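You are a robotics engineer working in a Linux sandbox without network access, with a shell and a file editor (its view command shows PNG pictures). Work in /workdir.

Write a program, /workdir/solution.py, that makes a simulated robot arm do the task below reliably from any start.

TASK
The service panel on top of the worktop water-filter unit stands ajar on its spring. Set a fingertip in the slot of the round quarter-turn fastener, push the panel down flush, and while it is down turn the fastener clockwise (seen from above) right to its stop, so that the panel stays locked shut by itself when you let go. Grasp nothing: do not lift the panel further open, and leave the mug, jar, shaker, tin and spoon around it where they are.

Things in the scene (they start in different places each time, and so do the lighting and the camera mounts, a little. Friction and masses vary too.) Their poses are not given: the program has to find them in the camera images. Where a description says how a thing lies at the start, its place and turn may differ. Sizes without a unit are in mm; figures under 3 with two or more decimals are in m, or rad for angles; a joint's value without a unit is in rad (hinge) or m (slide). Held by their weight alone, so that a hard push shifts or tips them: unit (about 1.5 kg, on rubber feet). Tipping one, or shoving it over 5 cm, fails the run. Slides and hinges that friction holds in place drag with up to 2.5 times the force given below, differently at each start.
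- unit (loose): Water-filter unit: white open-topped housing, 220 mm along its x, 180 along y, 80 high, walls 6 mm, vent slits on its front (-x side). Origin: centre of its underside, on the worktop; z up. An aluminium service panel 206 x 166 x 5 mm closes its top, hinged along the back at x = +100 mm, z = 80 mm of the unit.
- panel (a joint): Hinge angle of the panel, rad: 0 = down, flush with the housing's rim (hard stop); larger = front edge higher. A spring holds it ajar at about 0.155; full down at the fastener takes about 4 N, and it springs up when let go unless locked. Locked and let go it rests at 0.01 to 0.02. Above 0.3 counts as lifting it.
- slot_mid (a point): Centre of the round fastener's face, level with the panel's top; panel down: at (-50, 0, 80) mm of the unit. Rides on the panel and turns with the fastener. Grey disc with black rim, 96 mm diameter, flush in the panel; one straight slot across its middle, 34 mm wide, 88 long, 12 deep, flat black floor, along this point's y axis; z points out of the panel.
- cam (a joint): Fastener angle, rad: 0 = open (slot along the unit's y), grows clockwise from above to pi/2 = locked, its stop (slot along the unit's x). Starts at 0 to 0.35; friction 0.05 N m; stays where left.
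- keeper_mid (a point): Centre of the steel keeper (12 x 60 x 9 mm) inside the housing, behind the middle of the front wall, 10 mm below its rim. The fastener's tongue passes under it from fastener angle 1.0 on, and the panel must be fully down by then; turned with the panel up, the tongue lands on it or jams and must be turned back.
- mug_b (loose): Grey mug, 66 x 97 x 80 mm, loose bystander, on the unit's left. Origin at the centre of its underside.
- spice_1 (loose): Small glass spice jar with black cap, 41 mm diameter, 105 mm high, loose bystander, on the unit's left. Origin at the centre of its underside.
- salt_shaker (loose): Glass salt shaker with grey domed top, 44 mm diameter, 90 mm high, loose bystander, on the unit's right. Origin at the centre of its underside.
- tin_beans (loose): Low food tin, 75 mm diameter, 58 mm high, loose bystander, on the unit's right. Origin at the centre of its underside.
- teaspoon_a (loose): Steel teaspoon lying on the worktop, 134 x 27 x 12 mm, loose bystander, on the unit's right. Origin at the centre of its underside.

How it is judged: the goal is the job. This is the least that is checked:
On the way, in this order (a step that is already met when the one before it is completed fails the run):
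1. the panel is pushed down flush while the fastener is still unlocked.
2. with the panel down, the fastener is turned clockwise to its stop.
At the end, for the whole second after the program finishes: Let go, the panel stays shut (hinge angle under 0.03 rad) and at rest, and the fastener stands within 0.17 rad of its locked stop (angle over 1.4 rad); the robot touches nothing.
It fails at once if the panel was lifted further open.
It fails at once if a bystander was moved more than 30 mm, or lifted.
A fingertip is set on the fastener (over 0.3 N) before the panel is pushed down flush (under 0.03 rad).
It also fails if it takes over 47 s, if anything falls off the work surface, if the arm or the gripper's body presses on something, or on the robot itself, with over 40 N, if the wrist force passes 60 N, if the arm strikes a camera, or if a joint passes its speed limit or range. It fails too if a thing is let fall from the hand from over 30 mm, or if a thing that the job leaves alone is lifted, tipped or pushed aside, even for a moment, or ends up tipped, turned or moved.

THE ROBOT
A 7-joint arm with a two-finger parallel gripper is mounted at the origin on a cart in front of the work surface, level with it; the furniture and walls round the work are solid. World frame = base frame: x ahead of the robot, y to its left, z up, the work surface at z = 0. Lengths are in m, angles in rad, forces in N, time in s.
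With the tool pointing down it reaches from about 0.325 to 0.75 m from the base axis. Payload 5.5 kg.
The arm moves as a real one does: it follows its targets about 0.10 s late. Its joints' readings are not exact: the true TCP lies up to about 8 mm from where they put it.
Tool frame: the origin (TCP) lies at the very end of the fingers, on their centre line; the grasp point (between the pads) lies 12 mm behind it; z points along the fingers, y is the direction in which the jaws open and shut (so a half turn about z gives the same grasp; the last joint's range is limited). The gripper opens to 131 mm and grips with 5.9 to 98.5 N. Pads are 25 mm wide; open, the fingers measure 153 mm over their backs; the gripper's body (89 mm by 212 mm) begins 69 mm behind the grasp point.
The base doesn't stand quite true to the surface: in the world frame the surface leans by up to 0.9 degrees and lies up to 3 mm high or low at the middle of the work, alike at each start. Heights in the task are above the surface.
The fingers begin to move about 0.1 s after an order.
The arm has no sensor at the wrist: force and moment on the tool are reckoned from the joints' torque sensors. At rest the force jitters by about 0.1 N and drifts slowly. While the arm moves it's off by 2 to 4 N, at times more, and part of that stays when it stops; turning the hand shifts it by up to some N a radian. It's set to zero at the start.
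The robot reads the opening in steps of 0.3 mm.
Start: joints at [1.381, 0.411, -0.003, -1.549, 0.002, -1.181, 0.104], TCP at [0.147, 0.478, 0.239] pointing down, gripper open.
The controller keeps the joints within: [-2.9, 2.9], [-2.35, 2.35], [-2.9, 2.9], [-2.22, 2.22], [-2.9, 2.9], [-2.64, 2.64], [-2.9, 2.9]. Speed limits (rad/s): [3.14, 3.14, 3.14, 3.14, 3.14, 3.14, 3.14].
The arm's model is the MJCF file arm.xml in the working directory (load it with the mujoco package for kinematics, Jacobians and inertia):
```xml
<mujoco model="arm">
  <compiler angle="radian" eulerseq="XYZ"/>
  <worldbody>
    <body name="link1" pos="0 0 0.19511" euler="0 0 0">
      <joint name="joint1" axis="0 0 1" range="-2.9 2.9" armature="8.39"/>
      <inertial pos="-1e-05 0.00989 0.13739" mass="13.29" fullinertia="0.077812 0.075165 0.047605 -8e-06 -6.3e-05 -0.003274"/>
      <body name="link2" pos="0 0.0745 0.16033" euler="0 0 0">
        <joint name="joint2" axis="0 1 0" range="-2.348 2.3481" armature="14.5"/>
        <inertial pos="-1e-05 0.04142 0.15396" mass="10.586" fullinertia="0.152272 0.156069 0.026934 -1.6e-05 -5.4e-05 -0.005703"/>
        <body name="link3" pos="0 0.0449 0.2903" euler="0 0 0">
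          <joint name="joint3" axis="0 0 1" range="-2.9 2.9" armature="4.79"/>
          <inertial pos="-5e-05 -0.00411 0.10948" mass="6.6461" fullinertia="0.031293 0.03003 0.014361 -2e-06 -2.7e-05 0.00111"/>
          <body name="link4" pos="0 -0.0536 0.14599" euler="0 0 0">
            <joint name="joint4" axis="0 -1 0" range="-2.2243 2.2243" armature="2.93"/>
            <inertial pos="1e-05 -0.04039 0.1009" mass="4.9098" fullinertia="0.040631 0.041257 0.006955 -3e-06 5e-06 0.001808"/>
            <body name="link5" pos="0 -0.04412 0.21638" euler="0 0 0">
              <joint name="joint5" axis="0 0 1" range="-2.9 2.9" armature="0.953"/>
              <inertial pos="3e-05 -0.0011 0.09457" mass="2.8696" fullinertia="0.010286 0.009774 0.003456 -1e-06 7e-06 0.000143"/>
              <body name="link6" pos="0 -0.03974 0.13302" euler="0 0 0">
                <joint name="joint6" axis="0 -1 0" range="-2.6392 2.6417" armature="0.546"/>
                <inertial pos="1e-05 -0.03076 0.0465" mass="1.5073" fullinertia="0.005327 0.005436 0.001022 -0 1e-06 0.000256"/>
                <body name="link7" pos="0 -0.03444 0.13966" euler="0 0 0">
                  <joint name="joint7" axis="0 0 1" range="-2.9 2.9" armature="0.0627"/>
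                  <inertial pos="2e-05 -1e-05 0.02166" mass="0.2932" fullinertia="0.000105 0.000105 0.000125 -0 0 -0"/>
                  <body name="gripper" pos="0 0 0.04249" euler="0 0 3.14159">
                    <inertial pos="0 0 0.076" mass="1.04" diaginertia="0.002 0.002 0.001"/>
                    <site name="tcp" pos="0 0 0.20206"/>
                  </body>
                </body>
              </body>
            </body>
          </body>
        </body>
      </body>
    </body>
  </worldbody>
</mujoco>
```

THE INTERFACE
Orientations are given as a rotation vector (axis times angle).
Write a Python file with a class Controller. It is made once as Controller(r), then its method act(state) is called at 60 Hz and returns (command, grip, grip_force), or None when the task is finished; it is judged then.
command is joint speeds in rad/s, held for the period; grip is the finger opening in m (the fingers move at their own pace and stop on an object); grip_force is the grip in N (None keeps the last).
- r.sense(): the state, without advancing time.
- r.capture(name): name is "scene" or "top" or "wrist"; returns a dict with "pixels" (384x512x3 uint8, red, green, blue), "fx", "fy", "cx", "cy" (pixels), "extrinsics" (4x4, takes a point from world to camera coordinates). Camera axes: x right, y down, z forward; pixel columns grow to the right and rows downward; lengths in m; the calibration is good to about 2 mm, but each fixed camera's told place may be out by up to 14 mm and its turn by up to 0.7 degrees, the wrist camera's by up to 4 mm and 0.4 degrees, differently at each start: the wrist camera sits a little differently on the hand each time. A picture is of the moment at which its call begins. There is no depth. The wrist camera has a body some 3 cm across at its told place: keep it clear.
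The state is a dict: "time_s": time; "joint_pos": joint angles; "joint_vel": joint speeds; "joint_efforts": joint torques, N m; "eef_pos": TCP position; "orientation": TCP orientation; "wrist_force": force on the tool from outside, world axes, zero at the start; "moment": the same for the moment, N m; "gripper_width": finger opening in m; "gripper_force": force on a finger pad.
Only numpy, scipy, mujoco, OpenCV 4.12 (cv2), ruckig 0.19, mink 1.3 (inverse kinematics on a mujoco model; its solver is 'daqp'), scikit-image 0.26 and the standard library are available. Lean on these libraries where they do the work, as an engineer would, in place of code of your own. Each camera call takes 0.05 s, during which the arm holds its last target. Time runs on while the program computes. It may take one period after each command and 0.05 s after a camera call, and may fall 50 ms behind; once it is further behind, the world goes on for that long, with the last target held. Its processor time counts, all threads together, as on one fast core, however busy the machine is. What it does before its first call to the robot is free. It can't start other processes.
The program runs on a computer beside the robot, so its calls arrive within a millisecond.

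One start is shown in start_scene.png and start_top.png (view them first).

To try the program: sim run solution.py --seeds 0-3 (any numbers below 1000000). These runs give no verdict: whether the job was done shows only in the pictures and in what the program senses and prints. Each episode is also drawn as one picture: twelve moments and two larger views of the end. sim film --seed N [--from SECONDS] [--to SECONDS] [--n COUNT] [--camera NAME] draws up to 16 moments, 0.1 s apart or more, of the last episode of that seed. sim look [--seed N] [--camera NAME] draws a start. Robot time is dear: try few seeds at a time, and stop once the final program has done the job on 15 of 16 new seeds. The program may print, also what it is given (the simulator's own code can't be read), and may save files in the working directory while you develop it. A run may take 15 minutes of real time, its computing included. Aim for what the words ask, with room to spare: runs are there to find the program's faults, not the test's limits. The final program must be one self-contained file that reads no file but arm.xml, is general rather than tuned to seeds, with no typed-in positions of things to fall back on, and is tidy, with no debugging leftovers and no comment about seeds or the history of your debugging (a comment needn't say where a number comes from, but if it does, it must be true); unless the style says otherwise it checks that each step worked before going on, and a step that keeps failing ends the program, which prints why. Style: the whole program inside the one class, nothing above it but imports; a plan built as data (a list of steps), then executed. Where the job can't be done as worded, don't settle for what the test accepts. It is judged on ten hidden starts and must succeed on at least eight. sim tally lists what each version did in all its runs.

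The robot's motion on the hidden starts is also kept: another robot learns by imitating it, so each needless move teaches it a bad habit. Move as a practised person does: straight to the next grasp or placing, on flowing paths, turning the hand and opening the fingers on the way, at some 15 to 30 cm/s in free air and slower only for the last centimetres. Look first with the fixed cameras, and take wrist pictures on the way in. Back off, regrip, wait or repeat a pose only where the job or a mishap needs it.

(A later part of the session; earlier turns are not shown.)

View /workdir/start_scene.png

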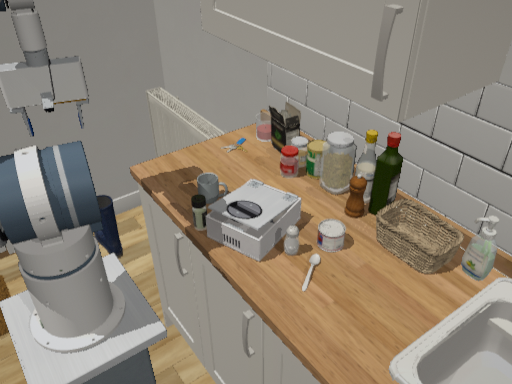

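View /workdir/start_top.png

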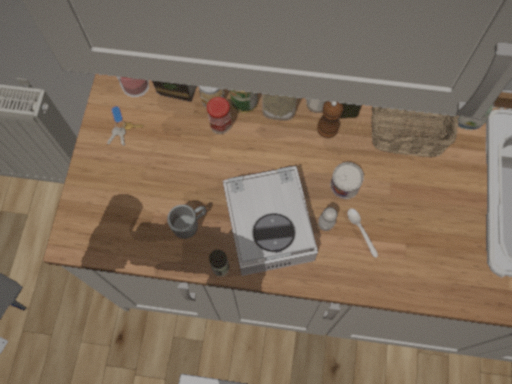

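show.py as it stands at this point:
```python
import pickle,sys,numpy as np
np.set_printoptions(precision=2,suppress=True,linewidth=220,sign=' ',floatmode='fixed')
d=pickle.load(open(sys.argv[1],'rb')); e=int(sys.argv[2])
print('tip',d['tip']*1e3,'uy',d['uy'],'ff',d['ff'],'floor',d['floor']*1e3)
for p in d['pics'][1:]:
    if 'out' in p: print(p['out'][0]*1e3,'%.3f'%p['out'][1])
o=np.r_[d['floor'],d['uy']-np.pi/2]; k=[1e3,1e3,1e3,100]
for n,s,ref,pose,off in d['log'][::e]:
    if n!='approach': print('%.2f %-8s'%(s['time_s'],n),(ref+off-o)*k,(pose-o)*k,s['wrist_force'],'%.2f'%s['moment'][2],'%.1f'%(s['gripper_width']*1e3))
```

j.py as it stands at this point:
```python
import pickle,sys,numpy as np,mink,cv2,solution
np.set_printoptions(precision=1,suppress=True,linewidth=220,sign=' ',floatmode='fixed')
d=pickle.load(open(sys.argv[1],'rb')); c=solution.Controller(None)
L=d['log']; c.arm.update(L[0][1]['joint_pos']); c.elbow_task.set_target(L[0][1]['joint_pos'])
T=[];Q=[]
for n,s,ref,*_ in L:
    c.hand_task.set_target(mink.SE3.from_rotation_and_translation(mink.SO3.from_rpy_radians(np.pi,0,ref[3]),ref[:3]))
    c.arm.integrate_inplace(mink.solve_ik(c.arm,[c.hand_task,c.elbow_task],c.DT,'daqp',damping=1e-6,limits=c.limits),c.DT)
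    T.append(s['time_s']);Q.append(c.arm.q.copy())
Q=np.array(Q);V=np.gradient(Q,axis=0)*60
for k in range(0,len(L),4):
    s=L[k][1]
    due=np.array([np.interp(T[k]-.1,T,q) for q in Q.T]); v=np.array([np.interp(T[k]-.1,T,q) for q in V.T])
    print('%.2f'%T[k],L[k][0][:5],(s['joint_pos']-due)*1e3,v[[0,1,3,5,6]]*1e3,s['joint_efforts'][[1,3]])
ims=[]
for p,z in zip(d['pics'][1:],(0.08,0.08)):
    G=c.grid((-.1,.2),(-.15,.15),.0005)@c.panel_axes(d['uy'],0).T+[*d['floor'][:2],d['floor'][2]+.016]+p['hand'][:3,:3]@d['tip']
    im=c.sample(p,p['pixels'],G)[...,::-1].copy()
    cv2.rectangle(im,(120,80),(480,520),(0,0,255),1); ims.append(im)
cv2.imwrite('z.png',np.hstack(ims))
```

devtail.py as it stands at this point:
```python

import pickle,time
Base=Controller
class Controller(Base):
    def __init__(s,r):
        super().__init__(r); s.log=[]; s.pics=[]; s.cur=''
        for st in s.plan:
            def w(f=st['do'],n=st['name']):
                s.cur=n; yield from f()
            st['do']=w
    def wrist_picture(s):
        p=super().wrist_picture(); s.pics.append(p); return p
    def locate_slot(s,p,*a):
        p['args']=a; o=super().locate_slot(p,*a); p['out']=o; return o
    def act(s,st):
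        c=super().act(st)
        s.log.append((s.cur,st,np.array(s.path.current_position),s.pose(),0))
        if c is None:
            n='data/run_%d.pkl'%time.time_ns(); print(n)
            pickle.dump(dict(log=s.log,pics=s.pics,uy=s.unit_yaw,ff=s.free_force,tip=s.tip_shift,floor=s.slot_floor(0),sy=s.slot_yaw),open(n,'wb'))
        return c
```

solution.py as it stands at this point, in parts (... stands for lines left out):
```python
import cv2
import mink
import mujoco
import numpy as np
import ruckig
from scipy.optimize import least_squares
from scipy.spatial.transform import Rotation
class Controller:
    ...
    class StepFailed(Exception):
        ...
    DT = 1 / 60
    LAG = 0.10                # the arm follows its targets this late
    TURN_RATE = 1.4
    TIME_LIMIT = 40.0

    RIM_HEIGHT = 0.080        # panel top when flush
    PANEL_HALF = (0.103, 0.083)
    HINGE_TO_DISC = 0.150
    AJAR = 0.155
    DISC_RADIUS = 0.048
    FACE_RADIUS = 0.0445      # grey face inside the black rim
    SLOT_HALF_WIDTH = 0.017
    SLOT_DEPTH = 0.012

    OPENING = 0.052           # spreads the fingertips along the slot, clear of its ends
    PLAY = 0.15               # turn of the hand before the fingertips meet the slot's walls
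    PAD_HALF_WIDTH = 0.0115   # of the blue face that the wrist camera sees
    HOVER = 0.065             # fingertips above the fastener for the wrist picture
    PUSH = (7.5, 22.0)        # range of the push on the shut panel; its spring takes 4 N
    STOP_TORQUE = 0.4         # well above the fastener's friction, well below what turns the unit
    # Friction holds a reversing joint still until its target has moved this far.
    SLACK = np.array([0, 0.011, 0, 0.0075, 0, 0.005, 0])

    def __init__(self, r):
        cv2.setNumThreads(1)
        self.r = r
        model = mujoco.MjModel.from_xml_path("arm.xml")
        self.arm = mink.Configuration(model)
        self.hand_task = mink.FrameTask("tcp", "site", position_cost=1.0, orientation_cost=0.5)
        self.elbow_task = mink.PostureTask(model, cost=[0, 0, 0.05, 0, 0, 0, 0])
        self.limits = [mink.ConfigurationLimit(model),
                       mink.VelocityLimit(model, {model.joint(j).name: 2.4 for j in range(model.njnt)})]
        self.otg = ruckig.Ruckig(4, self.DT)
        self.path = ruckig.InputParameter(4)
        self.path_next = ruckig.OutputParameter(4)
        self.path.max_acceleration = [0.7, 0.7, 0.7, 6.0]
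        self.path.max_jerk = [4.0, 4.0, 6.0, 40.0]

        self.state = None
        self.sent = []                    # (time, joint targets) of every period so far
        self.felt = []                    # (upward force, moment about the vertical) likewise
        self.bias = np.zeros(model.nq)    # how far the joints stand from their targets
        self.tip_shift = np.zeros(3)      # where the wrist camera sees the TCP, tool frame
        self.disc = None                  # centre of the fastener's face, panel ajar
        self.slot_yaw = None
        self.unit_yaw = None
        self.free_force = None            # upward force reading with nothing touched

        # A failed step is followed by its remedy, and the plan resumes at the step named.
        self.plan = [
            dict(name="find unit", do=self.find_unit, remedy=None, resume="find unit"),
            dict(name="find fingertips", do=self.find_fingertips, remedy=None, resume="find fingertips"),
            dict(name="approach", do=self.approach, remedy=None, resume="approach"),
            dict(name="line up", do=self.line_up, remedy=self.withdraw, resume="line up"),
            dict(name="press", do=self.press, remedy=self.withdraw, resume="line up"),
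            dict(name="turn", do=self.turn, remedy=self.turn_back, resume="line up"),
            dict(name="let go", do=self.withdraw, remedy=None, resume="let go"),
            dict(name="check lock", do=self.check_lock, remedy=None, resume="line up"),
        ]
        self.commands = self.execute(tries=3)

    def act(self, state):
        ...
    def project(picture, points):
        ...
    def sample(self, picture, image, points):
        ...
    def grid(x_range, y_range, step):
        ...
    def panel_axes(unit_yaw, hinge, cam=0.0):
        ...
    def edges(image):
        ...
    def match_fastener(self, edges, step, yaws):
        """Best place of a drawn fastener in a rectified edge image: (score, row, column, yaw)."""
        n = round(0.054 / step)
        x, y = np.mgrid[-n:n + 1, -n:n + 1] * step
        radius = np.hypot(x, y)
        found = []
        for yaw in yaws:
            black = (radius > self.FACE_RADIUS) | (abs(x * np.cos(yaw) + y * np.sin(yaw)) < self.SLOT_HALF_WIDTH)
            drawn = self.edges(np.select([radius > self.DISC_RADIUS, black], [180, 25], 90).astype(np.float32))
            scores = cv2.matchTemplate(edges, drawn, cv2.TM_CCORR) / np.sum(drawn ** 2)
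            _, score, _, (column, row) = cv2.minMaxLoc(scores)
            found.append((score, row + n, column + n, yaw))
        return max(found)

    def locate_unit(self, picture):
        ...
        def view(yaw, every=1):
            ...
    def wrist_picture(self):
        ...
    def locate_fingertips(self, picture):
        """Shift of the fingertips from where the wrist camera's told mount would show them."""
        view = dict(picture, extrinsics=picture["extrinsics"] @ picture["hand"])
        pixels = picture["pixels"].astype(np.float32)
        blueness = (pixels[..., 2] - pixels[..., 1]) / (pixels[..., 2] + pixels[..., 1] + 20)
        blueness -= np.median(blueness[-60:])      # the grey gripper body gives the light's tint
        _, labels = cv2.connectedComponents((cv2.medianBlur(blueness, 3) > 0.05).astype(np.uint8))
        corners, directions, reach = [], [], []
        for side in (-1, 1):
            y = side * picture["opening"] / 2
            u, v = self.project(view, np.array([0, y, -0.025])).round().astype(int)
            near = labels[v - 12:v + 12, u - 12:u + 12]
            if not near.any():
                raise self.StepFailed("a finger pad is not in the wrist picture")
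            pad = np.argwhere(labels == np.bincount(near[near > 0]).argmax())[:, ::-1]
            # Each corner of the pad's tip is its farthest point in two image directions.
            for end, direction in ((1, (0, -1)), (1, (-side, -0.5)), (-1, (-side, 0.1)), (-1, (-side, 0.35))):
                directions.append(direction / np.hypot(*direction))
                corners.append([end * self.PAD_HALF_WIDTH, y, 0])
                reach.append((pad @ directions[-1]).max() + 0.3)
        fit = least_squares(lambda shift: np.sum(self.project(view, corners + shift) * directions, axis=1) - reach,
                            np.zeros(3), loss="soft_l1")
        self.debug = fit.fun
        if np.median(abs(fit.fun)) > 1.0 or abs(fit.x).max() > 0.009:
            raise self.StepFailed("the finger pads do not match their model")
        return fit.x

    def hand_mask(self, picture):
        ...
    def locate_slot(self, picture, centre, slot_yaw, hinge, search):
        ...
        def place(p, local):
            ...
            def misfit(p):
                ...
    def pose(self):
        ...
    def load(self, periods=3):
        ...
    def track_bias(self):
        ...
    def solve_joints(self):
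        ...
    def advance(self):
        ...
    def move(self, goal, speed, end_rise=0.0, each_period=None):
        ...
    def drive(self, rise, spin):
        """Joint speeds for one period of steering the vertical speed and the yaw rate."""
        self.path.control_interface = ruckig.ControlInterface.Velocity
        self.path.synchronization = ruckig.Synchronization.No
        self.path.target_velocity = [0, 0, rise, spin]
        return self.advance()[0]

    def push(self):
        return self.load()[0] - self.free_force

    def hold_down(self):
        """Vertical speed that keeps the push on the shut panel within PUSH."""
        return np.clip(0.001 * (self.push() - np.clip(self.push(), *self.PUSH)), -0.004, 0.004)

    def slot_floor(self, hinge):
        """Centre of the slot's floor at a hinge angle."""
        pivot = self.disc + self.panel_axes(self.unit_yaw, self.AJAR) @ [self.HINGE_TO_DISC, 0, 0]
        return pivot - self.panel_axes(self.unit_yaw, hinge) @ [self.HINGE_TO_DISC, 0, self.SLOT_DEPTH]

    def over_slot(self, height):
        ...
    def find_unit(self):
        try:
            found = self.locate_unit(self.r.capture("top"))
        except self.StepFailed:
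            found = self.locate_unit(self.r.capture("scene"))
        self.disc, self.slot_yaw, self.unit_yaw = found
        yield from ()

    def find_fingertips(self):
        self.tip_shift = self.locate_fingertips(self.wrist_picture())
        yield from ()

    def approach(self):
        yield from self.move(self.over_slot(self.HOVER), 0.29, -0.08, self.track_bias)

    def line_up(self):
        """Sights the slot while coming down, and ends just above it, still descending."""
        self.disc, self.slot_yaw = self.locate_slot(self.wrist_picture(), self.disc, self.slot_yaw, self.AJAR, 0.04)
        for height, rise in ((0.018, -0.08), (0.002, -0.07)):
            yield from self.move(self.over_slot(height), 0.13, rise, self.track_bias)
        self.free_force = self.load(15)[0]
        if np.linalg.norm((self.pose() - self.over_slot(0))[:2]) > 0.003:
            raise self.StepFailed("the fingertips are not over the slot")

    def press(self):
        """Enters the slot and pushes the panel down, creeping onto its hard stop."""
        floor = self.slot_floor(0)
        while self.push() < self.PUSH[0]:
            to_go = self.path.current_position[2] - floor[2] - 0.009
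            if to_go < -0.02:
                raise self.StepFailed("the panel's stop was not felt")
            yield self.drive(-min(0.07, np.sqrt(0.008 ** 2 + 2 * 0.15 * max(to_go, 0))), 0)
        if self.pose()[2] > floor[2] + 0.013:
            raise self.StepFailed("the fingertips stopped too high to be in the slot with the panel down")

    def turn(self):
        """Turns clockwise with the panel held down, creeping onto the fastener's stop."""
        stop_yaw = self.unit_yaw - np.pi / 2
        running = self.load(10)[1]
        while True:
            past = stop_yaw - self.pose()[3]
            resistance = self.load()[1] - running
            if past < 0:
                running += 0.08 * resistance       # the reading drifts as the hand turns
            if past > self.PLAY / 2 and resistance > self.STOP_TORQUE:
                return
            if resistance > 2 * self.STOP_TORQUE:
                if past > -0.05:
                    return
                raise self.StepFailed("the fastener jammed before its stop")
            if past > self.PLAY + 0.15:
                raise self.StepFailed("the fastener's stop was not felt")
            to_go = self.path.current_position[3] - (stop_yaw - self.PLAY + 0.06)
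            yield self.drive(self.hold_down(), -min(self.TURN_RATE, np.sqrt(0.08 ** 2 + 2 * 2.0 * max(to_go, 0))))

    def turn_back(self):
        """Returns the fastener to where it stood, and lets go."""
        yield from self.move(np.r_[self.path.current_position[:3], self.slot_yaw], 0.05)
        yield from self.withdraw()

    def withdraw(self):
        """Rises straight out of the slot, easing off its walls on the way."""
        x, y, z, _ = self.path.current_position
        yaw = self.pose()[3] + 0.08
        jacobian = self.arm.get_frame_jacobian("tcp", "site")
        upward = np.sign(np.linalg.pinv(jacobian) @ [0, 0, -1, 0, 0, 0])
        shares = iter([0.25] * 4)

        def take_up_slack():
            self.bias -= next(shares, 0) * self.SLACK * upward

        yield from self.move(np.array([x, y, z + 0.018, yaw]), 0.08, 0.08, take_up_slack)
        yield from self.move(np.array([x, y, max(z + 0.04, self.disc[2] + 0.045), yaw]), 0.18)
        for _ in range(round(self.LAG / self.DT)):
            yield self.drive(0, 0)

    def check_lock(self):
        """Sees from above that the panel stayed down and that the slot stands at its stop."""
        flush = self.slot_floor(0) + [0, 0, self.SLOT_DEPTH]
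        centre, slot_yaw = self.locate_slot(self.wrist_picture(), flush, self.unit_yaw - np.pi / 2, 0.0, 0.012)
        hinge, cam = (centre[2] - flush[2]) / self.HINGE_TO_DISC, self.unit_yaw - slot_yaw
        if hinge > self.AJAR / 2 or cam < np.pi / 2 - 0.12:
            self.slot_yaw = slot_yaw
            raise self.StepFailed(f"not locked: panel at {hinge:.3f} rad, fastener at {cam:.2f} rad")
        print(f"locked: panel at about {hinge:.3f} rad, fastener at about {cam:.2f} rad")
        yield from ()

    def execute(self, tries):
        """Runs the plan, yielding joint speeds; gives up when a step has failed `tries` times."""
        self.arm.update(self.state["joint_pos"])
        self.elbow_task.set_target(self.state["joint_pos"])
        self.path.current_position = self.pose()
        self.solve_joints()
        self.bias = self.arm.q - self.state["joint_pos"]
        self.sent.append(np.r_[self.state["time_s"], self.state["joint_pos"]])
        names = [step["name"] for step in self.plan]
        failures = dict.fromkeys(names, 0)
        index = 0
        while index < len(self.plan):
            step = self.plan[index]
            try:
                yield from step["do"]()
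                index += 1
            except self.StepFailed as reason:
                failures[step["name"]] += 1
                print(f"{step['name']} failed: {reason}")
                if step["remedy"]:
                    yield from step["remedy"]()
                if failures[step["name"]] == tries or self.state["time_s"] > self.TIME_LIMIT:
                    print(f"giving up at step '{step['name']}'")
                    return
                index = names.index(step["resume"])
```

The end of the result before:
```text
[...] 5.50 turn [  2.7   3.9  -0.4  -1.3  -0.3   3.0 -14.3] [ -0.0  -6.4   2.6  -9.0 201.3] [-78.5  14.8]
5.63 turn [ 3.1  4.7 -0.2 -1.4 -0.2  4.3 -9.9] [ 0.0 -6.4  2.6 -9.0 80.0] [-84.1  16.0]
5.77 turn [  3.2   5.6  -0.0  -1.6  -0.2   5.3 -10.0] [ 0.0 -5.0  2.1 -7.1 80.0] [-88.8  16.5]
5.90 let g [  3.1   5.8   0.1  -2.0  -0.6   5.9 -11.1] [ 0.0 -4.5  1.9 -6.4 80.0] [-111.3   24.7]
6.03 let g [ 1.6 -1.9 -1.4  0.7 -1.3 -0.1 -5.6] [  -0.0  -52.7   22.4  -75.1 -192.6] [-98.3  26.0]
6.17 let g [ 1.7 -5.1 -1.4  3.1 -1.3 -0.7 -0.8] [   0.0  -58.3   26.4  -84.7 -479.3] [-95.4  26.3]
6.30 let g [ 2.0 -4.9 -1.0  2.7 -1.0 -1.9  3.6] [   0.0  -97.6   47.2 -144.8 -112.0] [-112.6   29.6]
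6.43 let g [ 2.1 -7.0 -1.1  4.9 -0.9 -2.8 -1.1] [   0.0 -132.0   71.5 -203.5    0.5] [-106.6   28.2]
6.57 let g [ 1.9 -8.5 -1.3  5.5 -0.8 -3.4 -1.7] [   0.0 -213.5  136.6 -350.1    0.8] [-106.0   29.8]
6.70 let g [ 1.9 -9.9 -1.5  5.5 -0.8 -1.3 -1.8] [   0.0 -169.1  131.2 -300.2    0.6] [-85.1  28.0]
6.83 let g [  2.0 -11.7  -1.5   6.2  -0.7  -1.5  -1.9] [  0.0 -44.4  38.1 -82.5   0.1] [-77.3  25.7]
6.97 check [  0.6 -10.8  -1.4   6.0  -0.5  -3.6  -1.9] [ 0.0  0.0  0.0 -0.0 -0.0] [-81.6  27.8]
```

```bash
cd /workdir; python - <<'E'
s=open('solution.py').read()
def rep(a,b):
    global s
    assert s.count(a)==1,a
    s=s.replace(a,b)
def between(a,b,new):
    global s
    i=s.index(a); j=s.index(b,i); s=s[:i]+new+s[j:]
import re
s=re.sub(r' +self.debug = .*\n','',s)
between("    DISC_RADIUS","    SLOT_HALF",'''    LOCKED = 0.015
    DISC_RADIUS = 0.0474      # visible outer edge of the black rim
    FACE_RADIUS = 0.044       # grey face inside the black rim
''')
rep("    PAD_HALF_WIDTH = 0.0115   # of the blue face that the wrist camera sees\n","    PAD_HALF_WIDTH = 0.0115   # of the blue face that the wrist camera sees\n    PAD_END = -0.002          # that face ends just short of the TCP\n")
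rep("[end * self.PAD_HALF_WIDTH, y, 0]","[end * self.PAD_HALF_WIDTH, y, self.PAD_END]")
rep("HOVER = 0.065","HOVER = 0.075")
rep("(7.5, 22.0)","(7.5, 18.0)")
rep("np.clip(0.001 * (self.push() - np.clip(self.push(), *self.PUSH)), -0.004, 0.004)","np.clip(0.001 * (self.push() - np.clip(self.push(), *self.PUSH)), -0.005, 0.007)")
rep('''        self.disc = None                  # centre of the fastener's face, panel ajar
''','''        self.hinge = self.AJAR            # where the panel rests when let go
        self.flush = None                 # centre of the fastener's face with the panel down
''')
between("    def slot_floor","    def find_fingertips",'''    def raised_by(self):
        """Shift of the fastener's centre from flush to where it rests."""
        return (self.panel_axes(self.unit_yaw, 0) - self.panel_axes(self.unit_yaw, self.hinge)) @ [self.HINGE_TO_DISC, 0, 0]

    def over_slot(self, height):
        """Hand pose at a height above the resting fastener, from which straight down stays in the slot."""
        return np.r_[self.flush + self.raised_by() * [0.5, 0.5, 1] + [0, 0, height], self.slot_yaw]

    # ---------------------------------------------------------------- steps

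    def find_unit(self):
        try:
            found = self.locate_unit(self.r.capture("top"))
        except self.StepFailed:
            found = self.locate_unit(self.r.capture("scene"))
        centre, self.slot_yaw, self.unit_yaw = found
        self.flush = centre - self.raised_by()
        yield from ()

''')
between("    def line_up","    def turn_back",'''    def line_up(self):
        """Sights the slot while coming down, and ends just above it, still descending."""
        centre, self.slot_yaw = self.locate_slot(self.wrist_picture(), self.flush + self.raised_by(),
                                                 self.slot_yaw, self.hinge, search=0.04)
        self.flush = centre - self.raised_by()
        for height, rise in ((0.024, -0.09), (0.0, -0.06)):
            yield from self.move(self.over_slot(height), 0.14, rise, self.track_bias)
        self.free_force = self.load(15)[0]
        if np.linalg.norm((self.pose() - self.over_slot(0))[:2]) > 0.0035:
            raise self.StepFailed("the fingertips are not over the slot")

    def press(self):
        """Enters the slot and pushes the panel down, creeping onto its hard stop."""
        floor = self.flush[2] - self.SLOT_DEPTH
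        while self.push() < self.PUSH[0]:
            to_go = self.path.current_position[2] - floor - 0.002
            if to_go < -0.012:
                raise self.StepFailed("the panel's stop was not felt")
            if to_go > 0:
                self.track_bias()
            yield self.drive(-min(0.06, np.sqrt(0.005 ** 2 + 2 * 0.06 * max(to_go, 0))), 0)
        if self.pose()[2] > floor + self.SLOT_DEPTH / 2:
            raise self.StepFailed("the fingertips stopped too high to be in the slot with the panel down")

    def turn(self):
        """Turns clockwise with the panel held down, creeping onto the fastener's stop."""
        stop_yaw = self.unit_yaw - np.pi / 2
        running = self.load(10)[1]
        while True:
            past = stop_yaw - self.pose()[3]
            resistance = self.load()[1] - running
            if past < -0.05:
                running += 0.08 * resistance       # the reading drifts as the hand turns
                if resistance > 2 * self.STOP_TORQUE:
                    raise self.StepFailed("the fastener jammed before its stop")
            elif resistance > self.STOP_TORQUE * (1 if past > 0.04 else 2):
                return
            elif past > self.PLAY + 0.15:
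                raise self.StepFailed("the fastener's stop was not felt")
            to_go = self.path.current_position[3] - stop_yaw + 0.04
            yield self.drive(self.hold_down(), -min(self.TURN_RATE, np.sqrt(0.12 ** 2 + 2 * 2.0 * max(to_go, 0))))

''')
between("    def withdraw","    def execute",'''    def withdraw(self):
        """Rises straight out of the slot, easing off its walls on the way."""
        x, y, z, yaw = self.path.current_position = self.pose()
        self.path.current_velocity = self.path.current_acceleration = [0, 0, 0, 0]
        self.solve_joints()
        upward = np.sign(np.linalg.pinv(self.arm.get_frame_jacobian("tcp", "site")) @ [0, 0, -1, 0, 0, 0])
        rising_bias = self.bias - self.SLACK * upward
        self.bias = self.arm.q - self.sent[-1][1:]

        def take_up_slack():
            self.bias += 0.3 * (rising_bias - self.bias)

        yield from self.move(np.array([x, y, z + 0.018, yaw + 0.06]), 0.09, 0.09, take_up_slack)
        yield from self.move(np.array([x, y, max(z + 0.035, self.flush[2] + self.HOVER), yaw + 0.06]), 0.2)
        for _ in range(round(self.LAG / self.DT)):
            yield self.drive(0, 0)

    def check_lock(self):
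        """Sees from above that the panel stayed down and that the slot stands at its stop."""
        centre, self.slot_yaw = self.locate_slot(self.wrist_picture(), self.flush, self.unit_yaw - np.pi / 2,
                                                 self.LOCKED, search=0.015)
        hinge, cam = (centre[2] - self.flush[2]) / self.HINGE_TO_DISC, self.unit_yaw - self.slot_yaw
        shut = hinge < self.AJAR / 3
        self.hinge = self.LOCKED if shut else self.AJAR
        if not shut or cam < np.pi / 2 - 0.1:
            raise self.StepFailed(f"not locked: panel at {hinge:.3f} rad, fastener at {cam:.2f} rad")
        print(f"locked: panel at about {hinge:.3f} rad, fastener at about {cam:.2f} rad")
        yield from ()

''')
open('solution.py','w').write(s)
E
sed -i 's/floor=s.slot_floor(0)/floor=s.flush-[0,0,.012]/; s/def locate_slot(s,p,\*a)/def locate_slot(s,p,*a,**k)/; s/locate_slot(p,\*a)/locate_slot(p,*a,**k)/' devtail.py
cat solution.py devtail.py > dev.py; sim run dev.py --seeds 1-4 | tee o.txt; python summ.py o.txt
```

View /workdir/z.png

```text
seed 1: ran (8.7 s, 0.08 s of it while the program computed)
  peaks (forces smoothed over 0.04 s; joint_speed as a share of its limit): {'wrist_N': 16.99, 'joint_speed': 0.45}
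  printed:
    locked: panel at about 0.024 rad, fastener at about 1.59 rad
    data/run_1799215183399021151.pkl
seed 2: ran (9.27 s)
  peaks (forces smoothed over 0.04 s; joint_speed as a share of its limit): {'wrist_N': 16.21, 'joint_speed': 0.45}
  printed:
    locked: panel at about 0.022 rad, fastener at about 1.58 rad
    data/run_1799215185286619445.pkl
seed 3: ran (9.07 s)
  peaks (forces smoothed over 0.04 s; joint_speed as a share of its limit): {'wrist_N': 25.41, 'joint_speed': 0.45}
  printed:
    locked: panel at about 0.023 rad, fastener at about 1.57 rad
    data/run_1799215184037973647.pkl
seed 4: ran (8.78 s)
  peaks (forces smoothed over 0.04 s; joint_speed as a share of its limit): {'wrist_N': 24.56, 'joint_speed': 0.45}
  printed:
    locked: panel at about 0.020 rad, fastener at about 1.56 rad
    data/run_1799215184315703759.pkl
seed 1 drawn, picture: /workdir/pics/film_23_1.png
seed 2 drawn, picture: /workdir/pics/film_23_2.png
seed 3 drawn, picture: /workdir/pics/film_23_3.png
seed 4 drawn, picture: /workdir/pics/film_23_4.png
4 run
1 T7.3 tip [-2.3 -3.8 -0.5] zc 68.8 dz 1.2 entry [ 1.0 -1.5] F 12..18 M 0.51 past 0.108 lift 2.8 end [ 0.6  0.3  3.6] cam0 0.16 cam 1.586 t press 1.2 turn 2.1
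2 T7.9 tip [-3.5 -0.3  0.8] zc 68.8 dz -0.1 entry [-0.1 -0.2] F 12..16 M 0.60 past 0.110 lift 2.3 end [ 0.1 -0.6  3.4] cam0 0.26 cam 1.578 t press 1.4 turn 2.0
3 T7.7 tip [-0.7 -0.9 -1.5] zc 68.7 dz 0.8 entry [ 0.4  0.9] F 13..23 M 0.43 past 0.082 lift 2.8 end [ 0.7 -0.6  3.5] cam0 0.16 cam 1.570 t press 1.3 turn 1.8
4 T7.4 tip [ 0.1 -1.0  3.0] zc 68.7 dz 0.4 entry [ 0.7 -0.0] F 13..22 M 0.47 past 0.103 lift 2.8 end [ 0.6 -0.2  2.9] cam0 0.13 cam 1.563 t press 1.3 turn 2.0
```

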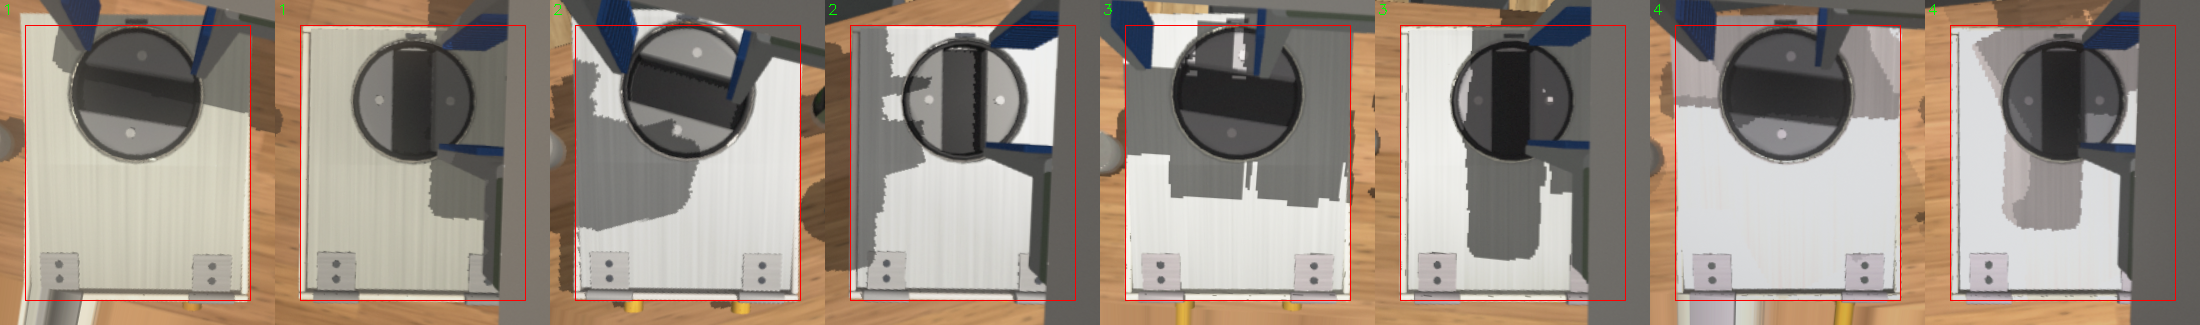

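```bash
cd /workdir; f=$(grep -o 'data/run.*pkl' o.txt|sed -n 3p); python show.py $f 4; python j.py $f | grep 'let g'; sim film --seed 3 --from 2.5 --to 8 --n 16 --camera wrist
```

```text
tip [-0.71 -0.91 -1.52] uy 0.07184196238592122 ff -1.8019746691517406 floor [465.75 -15.25  67.88]
[467.54 -15.12 103.03] -0.084
[466.44 -15.80  83.36] -1.498
2.70 line up  [  2.35 -14.81 108.87 149.89] [  1.84 -15.71 115.11 150.72] [-0.38 -3.46 -2.58] -0.14 52.1
2.82 line up  [  2.17 -14.43 102.96 149.51] [  5.42 -15.23 110.04 149.98] [ 1.46 -3.82 -1.44] -0.14 52.1
2.88 line up  [  1.95 -12.59  95.80 148.12] [  6.22 -15.38 106.46 149.53] [ 1.11 -4.48  0.95] -0.16 52.1
2.95 line up  [  1.72  -9.13  88.41 146.44] [  4.29 -14.93  99.23 148.41] [-0.01 -2.66 -2.00] -0.08 52.1
3.02 line up  [  1.50  -5.15  81.03 144.77] [  2.16 -12.52  91.05 147.00] [ 1.09 -3.00 -3.12] -0.07 52.1
3.08 line up  [  1.28  -1.83  73.65 143.10] [  1.19  -8.22  83.23 145.61] [-0.28 -2.43 -2.64] -0.11 52.1
3.15 line up  [  1.05  -0.22  66.34 141.81] [  1.03  -4.03  76.12 144.14] [-0.25 -2.25 -0.54] -0.11 52.1
3.22 line up  [   0.90    0.06   59.93  141.52] [  1.05  -0.67  69.12 142.88] [ 0.19 -3.46 -1.49] -0.16 52.1
3.28 line up  [   0.90    0.06   53.80  141.52] [   0.89    0.99   62.28  142.20] [ 0.71 -1.04 -1.26] -0.05 52.1
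3.35 line up  [   0.90    0.06   46.99  141.52] [   0.79    1.01   56.05  141.81] [-0.18 -1.92 -2.66] -0.08 52.1
3.42 line up  [   0.90    0.06   40.73  141.52] [   1.07    0.90   49.80  141.66] [-0.51 -3.73 -1.34] -0.15 52.1
3.48 line up  [   0.90    0.06   36.16  141.52] [   1.02    1.12   43.25  141.67] [ 1.44 -2.11 -1.18] -0.08 52.1
3.55 press    [   0.90    0.06   32.16  141.52] [   0.49    0.89   37.53  141.64] [-1.69 -1.57 -1.80] -0.07 52.1
3.62 press    [   0.90    0.06   28.21  141.52] [   0.59    1.03   33.26  141.67] [-1.11 -2.63 -3.30] -0.12 52.1
3.68 press    [   0.90    0.06   24.52  141.52] [   1.10    1.00   29.70  141.66] [-0.57 -3.92 -2.30] -0.15 52.1
3.75 press    [   0.90    0.06   21.10  141.52] [   1.30    1.15   26.20  141.63] [ 0.55 -0.55 -1.09] -0.01 52.1
3.82 press    [   0.90    0.06   17.95  141.52] [   1.19    1.32   22.75  141.55] [-0.43 -2.35  0.12] -0.06 52.1
3.88 press    [   0.90    0.06   15.07  141.52] [   1.02    1.34   19.40  141.61] [-0.21 -3.30  0.17] -0.08 52.1
3.95 press    [   0.90    0.06   12.47  141.52] [   0.93    1.35   16.33  141.66] [ 0.03 -2.02  0.15] -0.02 52.1
4.02 press    [   0.90    0.06   10.15  141.52] [   0.92    1.28   13.53  141.65] [ 0.99 -2.37  0.01] -0.05 52.1
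4.08 press    [   0.90    0.06    8.10  141.52] [   0.97    1.20   11.03  141.58] [-2.35 -1.68  2.61] -0.11 52.1
4.15 press    [   0.90    0.06    6.33  141.52] [   1.03    1.12    8.84  141.55] [-0.73 -1.73  1.02] -0.16 52.1
4.22 press    [   0.90    0.06    4.83  141.52] [   1.11    0.89    6.99  141.48] [ 0.48  0.99  2.38] -0.11 51.8
4.28 press    [   0.90    0.06    3.62  141.52] [   1.14    0.18    5.53  141.39] [-0.08  0.68  2.05] -0.12 51.8
4.35 press    [   0.90    0.06    2.70  141.52] [  1.11  -0.36   4.28 141.30] [-0.70  0.12  2.12] -0.16 52.1
4.42 press    [   0.90    0.06    2.07  141.52] [  1.09  -0.59   3.26 141.25] [-0.50  0.42  3.25] -0.16 52.1
4.48 press    [   0.90    0.06    1.70  141.52] [  1.11  -0.61   2.48 141.24] [ 0.57  0.23  4.43] -0.17 52.1
4.55 press    [   0.90    0.06    1.37  141.52] [  1.13  -0.63   1.99 141.24] [ 1.02 -0.06  4.23] -0.19 52.1
4.62 press    [   0.90    0.06    1.04  141.52] [  1.14  -0.63   1.67 141.24] [ 1.82  0.52  4.45] -0.17 52.1
4.68 press    [   0.90    0.06    0.70  141.52] [  1.16  -0.63   1.35 141.24] [ 1.61  0.80  3.86] -0.18 52.1
4.75 press    [   0.90    0.06    0.37  141.52] [  1.16  -0.63   1.02 141.23] [ 2.29  1.09  4.05] -0.17 52.1
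4.82 turn     [   0.90    0.06    0.14  141.44] [  1.19  -0.65   0.88 141.23] [ 0.58  2.35  9.75] -0.14 52.1
4.88 turn     [   0.90    0.06    0.14  140.46] [  1.20  -0.66   0.80 141.23] [-0.27  2.68 13.68] -0.16 52.1
4.95 turn     [   0.90    0.06    0.14  137.44] [  1.19  -0.66   0.79 141.00] [-0.99  2.47 13.74] 0.02 52.1
5.02 turn     [   0.90    0.06    0.14  131.78] [  1.19  -0.67   0.79 138.88] [  1.21   1.58  12.68] 0.02 52.1
5.08 turn     [   0.90    0.06    0.14  123.83] [  1.18  -0.71   0.79 134.58] [  2.05   1.05  13.63] 0.03 52.1
5.15 turn     [   0.90    0.06    0.14  114.69] [  1.17  -0.81   0.81 127.95] [  0.45   1.50  11.87] 0.00 52.1
5.22 turn     [   0.90    0.06    0.14  105.36] [  1.06  -0.87   0.81 119.72] [  0.61   2.06  11.89] 0.03 52.1
5.28 turn     [  0.90   0.06   0.14  96.02] [  0.97  -0.90   0.81 110.74] [  0.88   1.90  13.84] 0.05 52.1
5.35 turn     [  0.90   0.06   0.14  86.69] [  0.92  -0.97   0.82 101.52] [-0.88  0.93 13.31] -0.00 52.1
5.42 turn     [  0.90   0.06   0.14  77.36] [ 0.94 -1.05  0.84 92.21] [-0.47  0.42 13.83] 0.01 52.1
5.48 turn     [  0.90   0.06   0.14  68.02] [ 0.92 -1.13  0.85 82.89] [-1.37 -0.61 14.81] -0.01 52.1
5.55 turn     [  0.90   0.06   0.14  58.69] [ 0.87 -1.19  0.86 73.56] [-0.99  0.10 15.55] 0.05 52.1
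5.62 turn     [  0.90   0.06   0.14  49.36] [ 0.84 -1.27  0.87 64.22] [-1.32 -1.03 14.24] 0.04 52.1
5.68 turn     [  0.90   0.06   0.14  40.03] [ 0.77 -1.34  0.87 54.88] [-2.86 -1.66 15.91] 0.01 52.1
5.75 turn     [  0.90   0.06   0.15  31.06] [ 0.73 -1.38  0.88 45.55] [-2.55 -1.41 16.31] 0.04 52.1
5.82 turn     [  0.90   0.06   0.16  23.03] [ 0.66 -1.42  0.87 36.45] [-2.61 -0.97 16.68] 0.07 52.1
5.88 turn     [  0.90   0.06   0.16  15.96] [ 0.60 -1.47  0.87 28.00] [-4.23 -0.71 14.68] 0.03 51.8
5.95 turn     [ 0.90  0.06  0.16  9.86] [ 0.56 -1.62  0.90 20.38] [-2.30 -1.11 15.12] 0.10 51.8
6.02 turn     [ 0.90  0.06  0.18  4.73] [ 0.49 -1.69  0.89 13.71] [-4.46  1.14 16.55] 0.03 51.8
6.08 turn     [ 0.90  0.06  0.21  0.60] [ 0.42 -1.69  0.87  8.02] [-3.10  0.96 15.97] 0.08 51.8
6.15 turn     [ 0.90  0.06  0.25 -2.50] [ 0.38 -1.70  0.86  3.32] [-3.66  0.17 18.64] 0.06 51.8
6.22 turn     [ 0.90  0.06  0.36 -4.49] [ 0.34 -1.72  0.85 -0.38] [-5.01 -0.70 17.30] 0.02 51.8
6.28 turn     [ 0.90  0.06  0.51 -5.49] [ 0.32 -1.22  0.82 -2.80] [-4.08  1.71 19.53] 0.29 51.8
6.35 turn     [ 0.90  0.06  0.71 -6.29] [ 0.38 -0.87  0.80 -4.31] [-5.35  6.32 18.83] 0.34 51.8
6.42 turn     [ 0.90  0.06  0.92 -7.09] [ 0.39 -0.67  0.80 -5.35] [-5.37  6.60 19.83] 0.36 51.8
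6.48 turn     [ 0.90  0.06  1.19 -7.89] [ 0.42 -0.51  0.78 -6.19] [-5.50  7.96 20.67] 0.39 51.8
6.55 turn     [ 0.90  0.06  1.49 -8.69] [ 0.44 -0.38  0.78 -6.98] [-6.14  9.59 21.28] 0.42 51.8
6.62 let go   [ 0.49 -0.26  0.78 -7.77] [ 0.49 -0.26  0.78 -7.78] [-4.71 10.37 22.06] 0.47 51.8
6.68 let go   [ 0.49 -0.26  1.35 -7.39] [ 0.48 -0.17  0.79 -8.20] [-5.11 10.33 21.25] 0.43 51.8
6.75 let go   [ 0.49 -0.26  3.91 -5.80] [ 0.41 -0.51  1.21 -8.13] [ 0.28  4.89  5.21] 0.14 52.1
6.82 let go   [ 0.49 -0.26  7.82 -3.65] [-0.15 -1.72  3.12 -7.10] [-0.92 -1.12 -0.91] -0.17 52.1
6.88 let go   [ 0.49 -0.26 12.08 -2.12] [-1.41 -2.35  6.34 -5.25] [-2.11 -2.52 -2.84] -0.03 52.1
6.95 let go   [ 0.49 -0.26 17.57 -1.78] [ 0.38 -2.47 11.83 -3.47] [-1.92 -4.05 -2.49] -0.05 52.1
7.02 let go   [ 0.49 -0.26 23.69 -1.78] [ 2.24 -2.42 18.21 -2.55] [-1.81 -4.19 -1.67] -0.06 52.1
7.08 let go   [ 0.49 -0.26 31.16 -1.78] [ 3.16 -2.44 25.18 -2.25] [-1.73 -3.90 -1.55] -0.06 52.1
7.15 let go   [ 0.49 -0.26 41.29 -1.78] [ 3.62 -2.40 32.59 -2.15] [-0.69 -2.23 -3.00] -0.03 52.1
7.22 let go   [ 0.49 -0.26 53.15 -1.78] [ 3.48 -2.47 41.46 -2.14] [-0.77 -2.65 -4.02] -0.02 52.1
7.28 let go   [ 0.49 -0.26 64.95 -1.78] [ 3.30 -2.45 52.36 -2.13] [-1.98 -3.78 -2.81] -0.06 52.1
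7.35 let go   [ 0.49 -0.26 74.92 -1.78] [ 3.53 -2.48 64.53 -2.13] [-1.38 -3.16 -2.51] -0.04 52.1
7.42 let go   [ 0.49 -0.26 81.89 -1.78] [ 4.00 -2.51 76.14 -2.13] [-2.05 -3.39 -1.56] -0.07 52.1
7.48 let go   [ 0.49 -0.26 85.75 -1.78] [ 4.38 -2.50 85.39 -2.12] [-2.15 -3.43 -2.44] -0.08 52.1
7.55 let go   [ 0.49 -0.26 86.93 -1.78] [ 4.54 -2.53 91.33 -2.12] [-1.23 -3.63 -1.50] -0.03 52.1
7.62 let go   [ 0.49 -0.26 87.00 -1.78] [ 4.50 -2.54 93.86 -2.12] [-1.39 -3.24 -1.00] -0.05 52.1
7.68 let go   [ 0.49 -0.26 87.00 -1.78] [ 4.02 -2.55 93.99 -2.12] [-0.95 -2.27 -0.99] -0.03 52.1
6.62 let g [ 0.1  1.0 -1.8 -0.7  2.5  1.8 -8.3] [  0.0  -8.1   3.0 -11.1 120.0] [-48.8   6.4]
6.68 let g [  0.2   1.6  -1.7  -0.8   2.5   2.4 -11.9] [  0.0  -9.8   3.6 -13.4 120.0] [-89.1  14.0]
6.75 let g [ 0.5 -0.2 -1.8  0.6  2.0 -0.6  1.8] [ -0.0 -14.3   5.2 -19.4 -51.8] [-95.9  21.4]
6.82 let g [-0.7 -1.4 -2.7 -0.2  1.6 -1.3 -0.6] [   0.0  -71.3   26.3  -97.6 -243.3] [-100.6   24.7]
6.88 let g [-1.5 -1.2 -3.0 -1.0  1.4 -3.0  0.2] [   0.0 -107.8   41.5 -149.3 -327.7] [-104.7   27.6]
6.95 let g [-1.6 -3.2 -3.0  1.0  0.4 -3.3  3.0] [   0.0 -113.2   45.8 -159.0 -234.5] [-101.6   26.4]
7.02 let g [-1.6 -5.5 -2.9  3.1 -0.0 -3.6  3.0] [   0.0 -147.6   63.1 -210.6  -44.9] [-98.2  25.6]
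7.08 let g [-1.6 -7.2 -3.0  4.1 -0.1 -3.9  0.7] [   0.0 -159.2   72.7 -231.9    0.7] [-96.4  26.4]
7.15 let g [-1.6 -8.6 -3.0  4.8 -0.3 -4.7 -0.2] [   0.0 -190.9   93.5 -284.3    0.9] [-102.5   27.5]
7.22 let g [-1.6 -8.8 -3.0  4.9 -0.3 -5.0 -0.5] [   0.1 -256.3  137.3 -393.6    1.1] [-106.2   28.9]
7.28 let g [-1.6 -8.3 -3.1  4.4 -0.2 -3.9 -0.6] [   0.1 -289.9  173.8 -463.7    1.2] [-99.6  29.4]
7.35 let g [-1.5 -8.6 -3.2  4.1 -0.3 -2.7 -0.7] [   0.1 -277.8  187.0 -464.8    1.1] [-87.5  28.1]
7.42 let g [-1.5 -9.7 -3.3  4.1 -0.4 -1.6 -0.8] [   0.1 -226.3  168.9 -395.2    0.9] [-75.0  26.8]
7.48 let g [ -1.4 -11.0  -3.4   4.3  -0.4  -1.4  -0.8] [   0.0 -152.8  123.3 -276.0    0.6] [-68.2  26.3]
7.55 let g [ -1.5 -11.9  -3.4   4.6  -0.5  -1.8  -0.8] [   0.0  -82.9   70.3 -153.2    0.3] [-65.2  25.4]
7.62 let g [ -1.5 -11.9  -3.4   5.2  -0.6  -2.6  -0.8] [  0.0 -24.0  20.7 -44.7   0.1] [-70.1  25.9]
7.68 let g [ -1.6 -11.2  -3.3   5.4  -0.5  -3.9  -0.9] [ 0.0 -0.6  0.5 -1.2  0.0] [-72.4  27.2]
picture: /workdir/pics/part_0_3.png
```

View /workdir/pics/part_0_3.png

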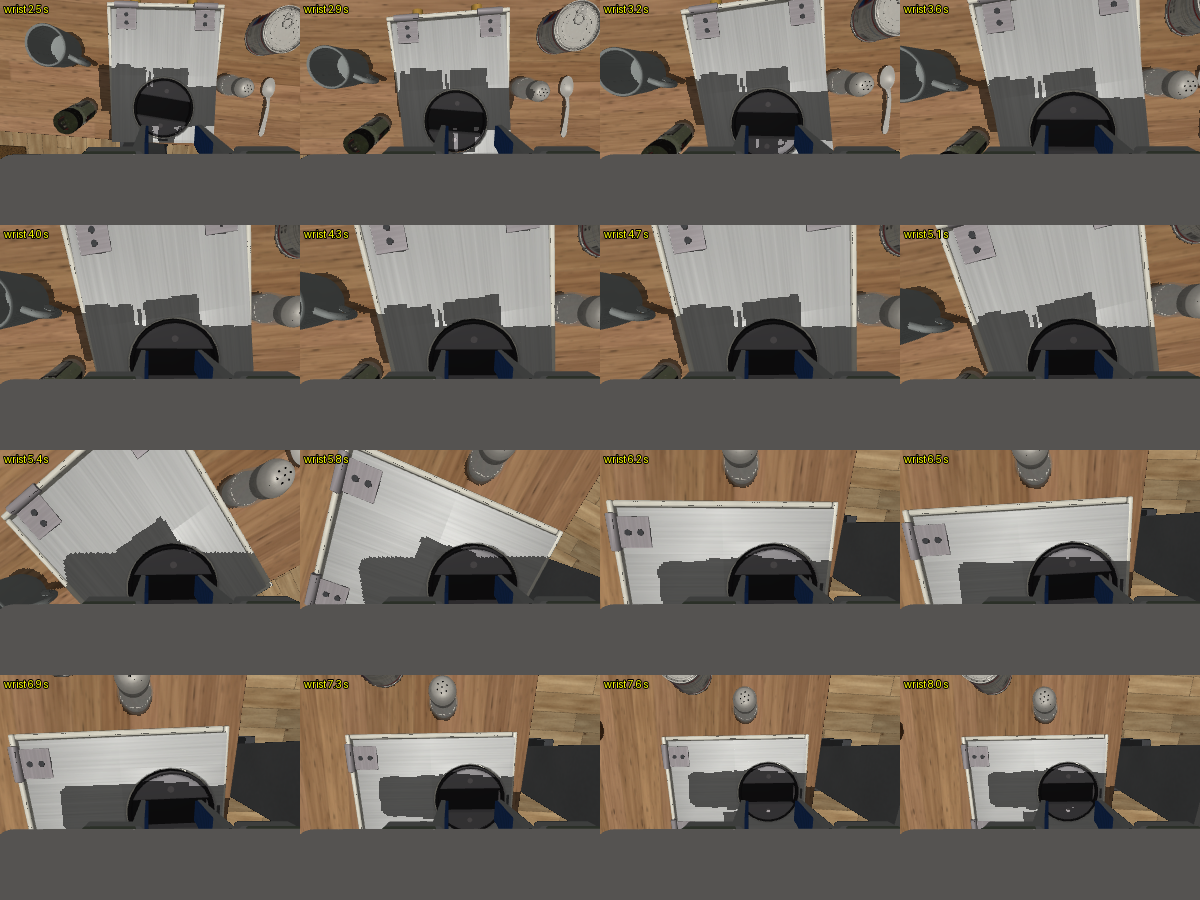

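```bash
cd /workdir; python - <<'E'
s=open('solution.py').read()
def rep(a,b):
    global s
    assert s.count(a)==1,a
    s=s.replace(a,b)
s=s.replace("        yield from ()\n","")
rep('yield from step["do"]()','yield from step["do"]() or ()      # a step that only looks has no motion')
rep("        while self.push() < self.PUSH[0]:\n","        while not self.bottomed():\n")
rep('''    def hold_down''','''    def bottomed(self):
        """Whether the push has risen sharply, as the hard stop makes it and the spring does not."""
        sharp = self.load()[0] - self.load(20)[0] > 2.5
        return self.push() > self.PUSH[0 if sharp else 1]

    def hold_down''')
rep('''    def push(self):
''','''    def push(self):
        """Force with which the fingers bear down."""
''')
rep('''0.04 else 2):
                return
''','''0.04 else 2):
                self.hinge, self.slot_yaw = self.LOCKED, stop_yaw
                return
''')
rep('''    def approach(self):
''','''    def approach(self):
        """Crosses to the fastener, turning the hand and narrowing the fingers, and starts to descend."""
''')
open('solution.py','w').write(s)
E
cat solution.py devtail.py > dev.py
cat dev.py - > fault1.py <<'E'
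B2=Controller
class Controller(B2):
    n=0
    def locate_slot(s,p,*a,**k):
        c,y=super().locate_slot(p,*a,**k); s.n+=1
        return (c+[.009,0,0] if s.n==1 else c),y
E
cat dev.py - > fault2.py <<'E'
B2=Controller
class Controller(B2):
    n=0
    def turn(s):
        s.n+=1
        if s.n>1: yield from super().turn(); return
        while s.pose()[3]>s.unit_yaw-1.15: yield s.drive(s.hold_down(),-1.)
E
sim run fault1.py --seeds 5 | tee o.txt;  sim run fault2.py --seeds 6 | tee -a o.txt; python summ.py o.txt
```

View /workdir/z.png

```text
seed 5: stopped at 0.05 s: the program stopped with an error, or used up its computing time (0.05 s)
  peaks (forces smoothed over 0.04 s; joint_speed as a share of its limit): {'wrist_N': 0.07, 'joint_speed': 0.0}
  printed:
    Traceback (most recent call last):
      File "/workdir/fault1.py", line 471, in act
        c=super().act(st)
      File "/workdir/fault1.py", line 87, in act
        speeds = next(self.commands, None)
      File "/workdir/fault1.py", line 445, in execute
        yield from step["do"]() or ()      # a step that only looks has no motion
        ^^^^^^^^^^^^^^^^^^^^^^^^^^^^^
      File "/workdir/fault1.py", line 464, in w
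        s.cur=n; yield from f()
                 ^^^^^^^^^^^^^^
    TypeError: 'NoneType' object is not iterable
1 run
seed 6: stopped at 0.05 s: the program stopped with an error, or used up its computing time (0.05 s)
  peaks (forces smoothed over 0.04 s; joint_speed as a share of its limit): {'wrist_N': 0.07, 'joint_speed': 0.0}
  printed:
    Traceback (most recent call last):
      File "/workdir/fault2.py", line 471, in act
        c=super().act(st)
      File "/workdir/fault2.py", line 87, in act
        speeds = next(self.commands, None)
      File "/workdir/fault2.py", line 445, in execute
        yield from step["do"]() or ()      # a step that only looks has no motion
        ^^^^^^^^^^^^^^^^^^^^^^^^^^^^^
      File "/workdir/fault2.py", line 464, in w
        s.cur=n; yield from f()
                 ^^^^^^^^^^^^^^
    TypeError: 'NoneType' object is not iterable
1 run
Traceback (most recent call last):
  File "/workdir/summ.py", line 25, in <module>
    cv2.imwrite('z.png',np.vstack([np.hstack(ims[i:i+4]) for i in range(0,len(ims),4)]))
                        ~~~~~~~~~^^^^^^^^^^^^^^^^^^^^^^^^^^^^^^^^^^^^^^^^^^^^^^^^^^^^^^
ValueError: need at least one array to concatenate
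```

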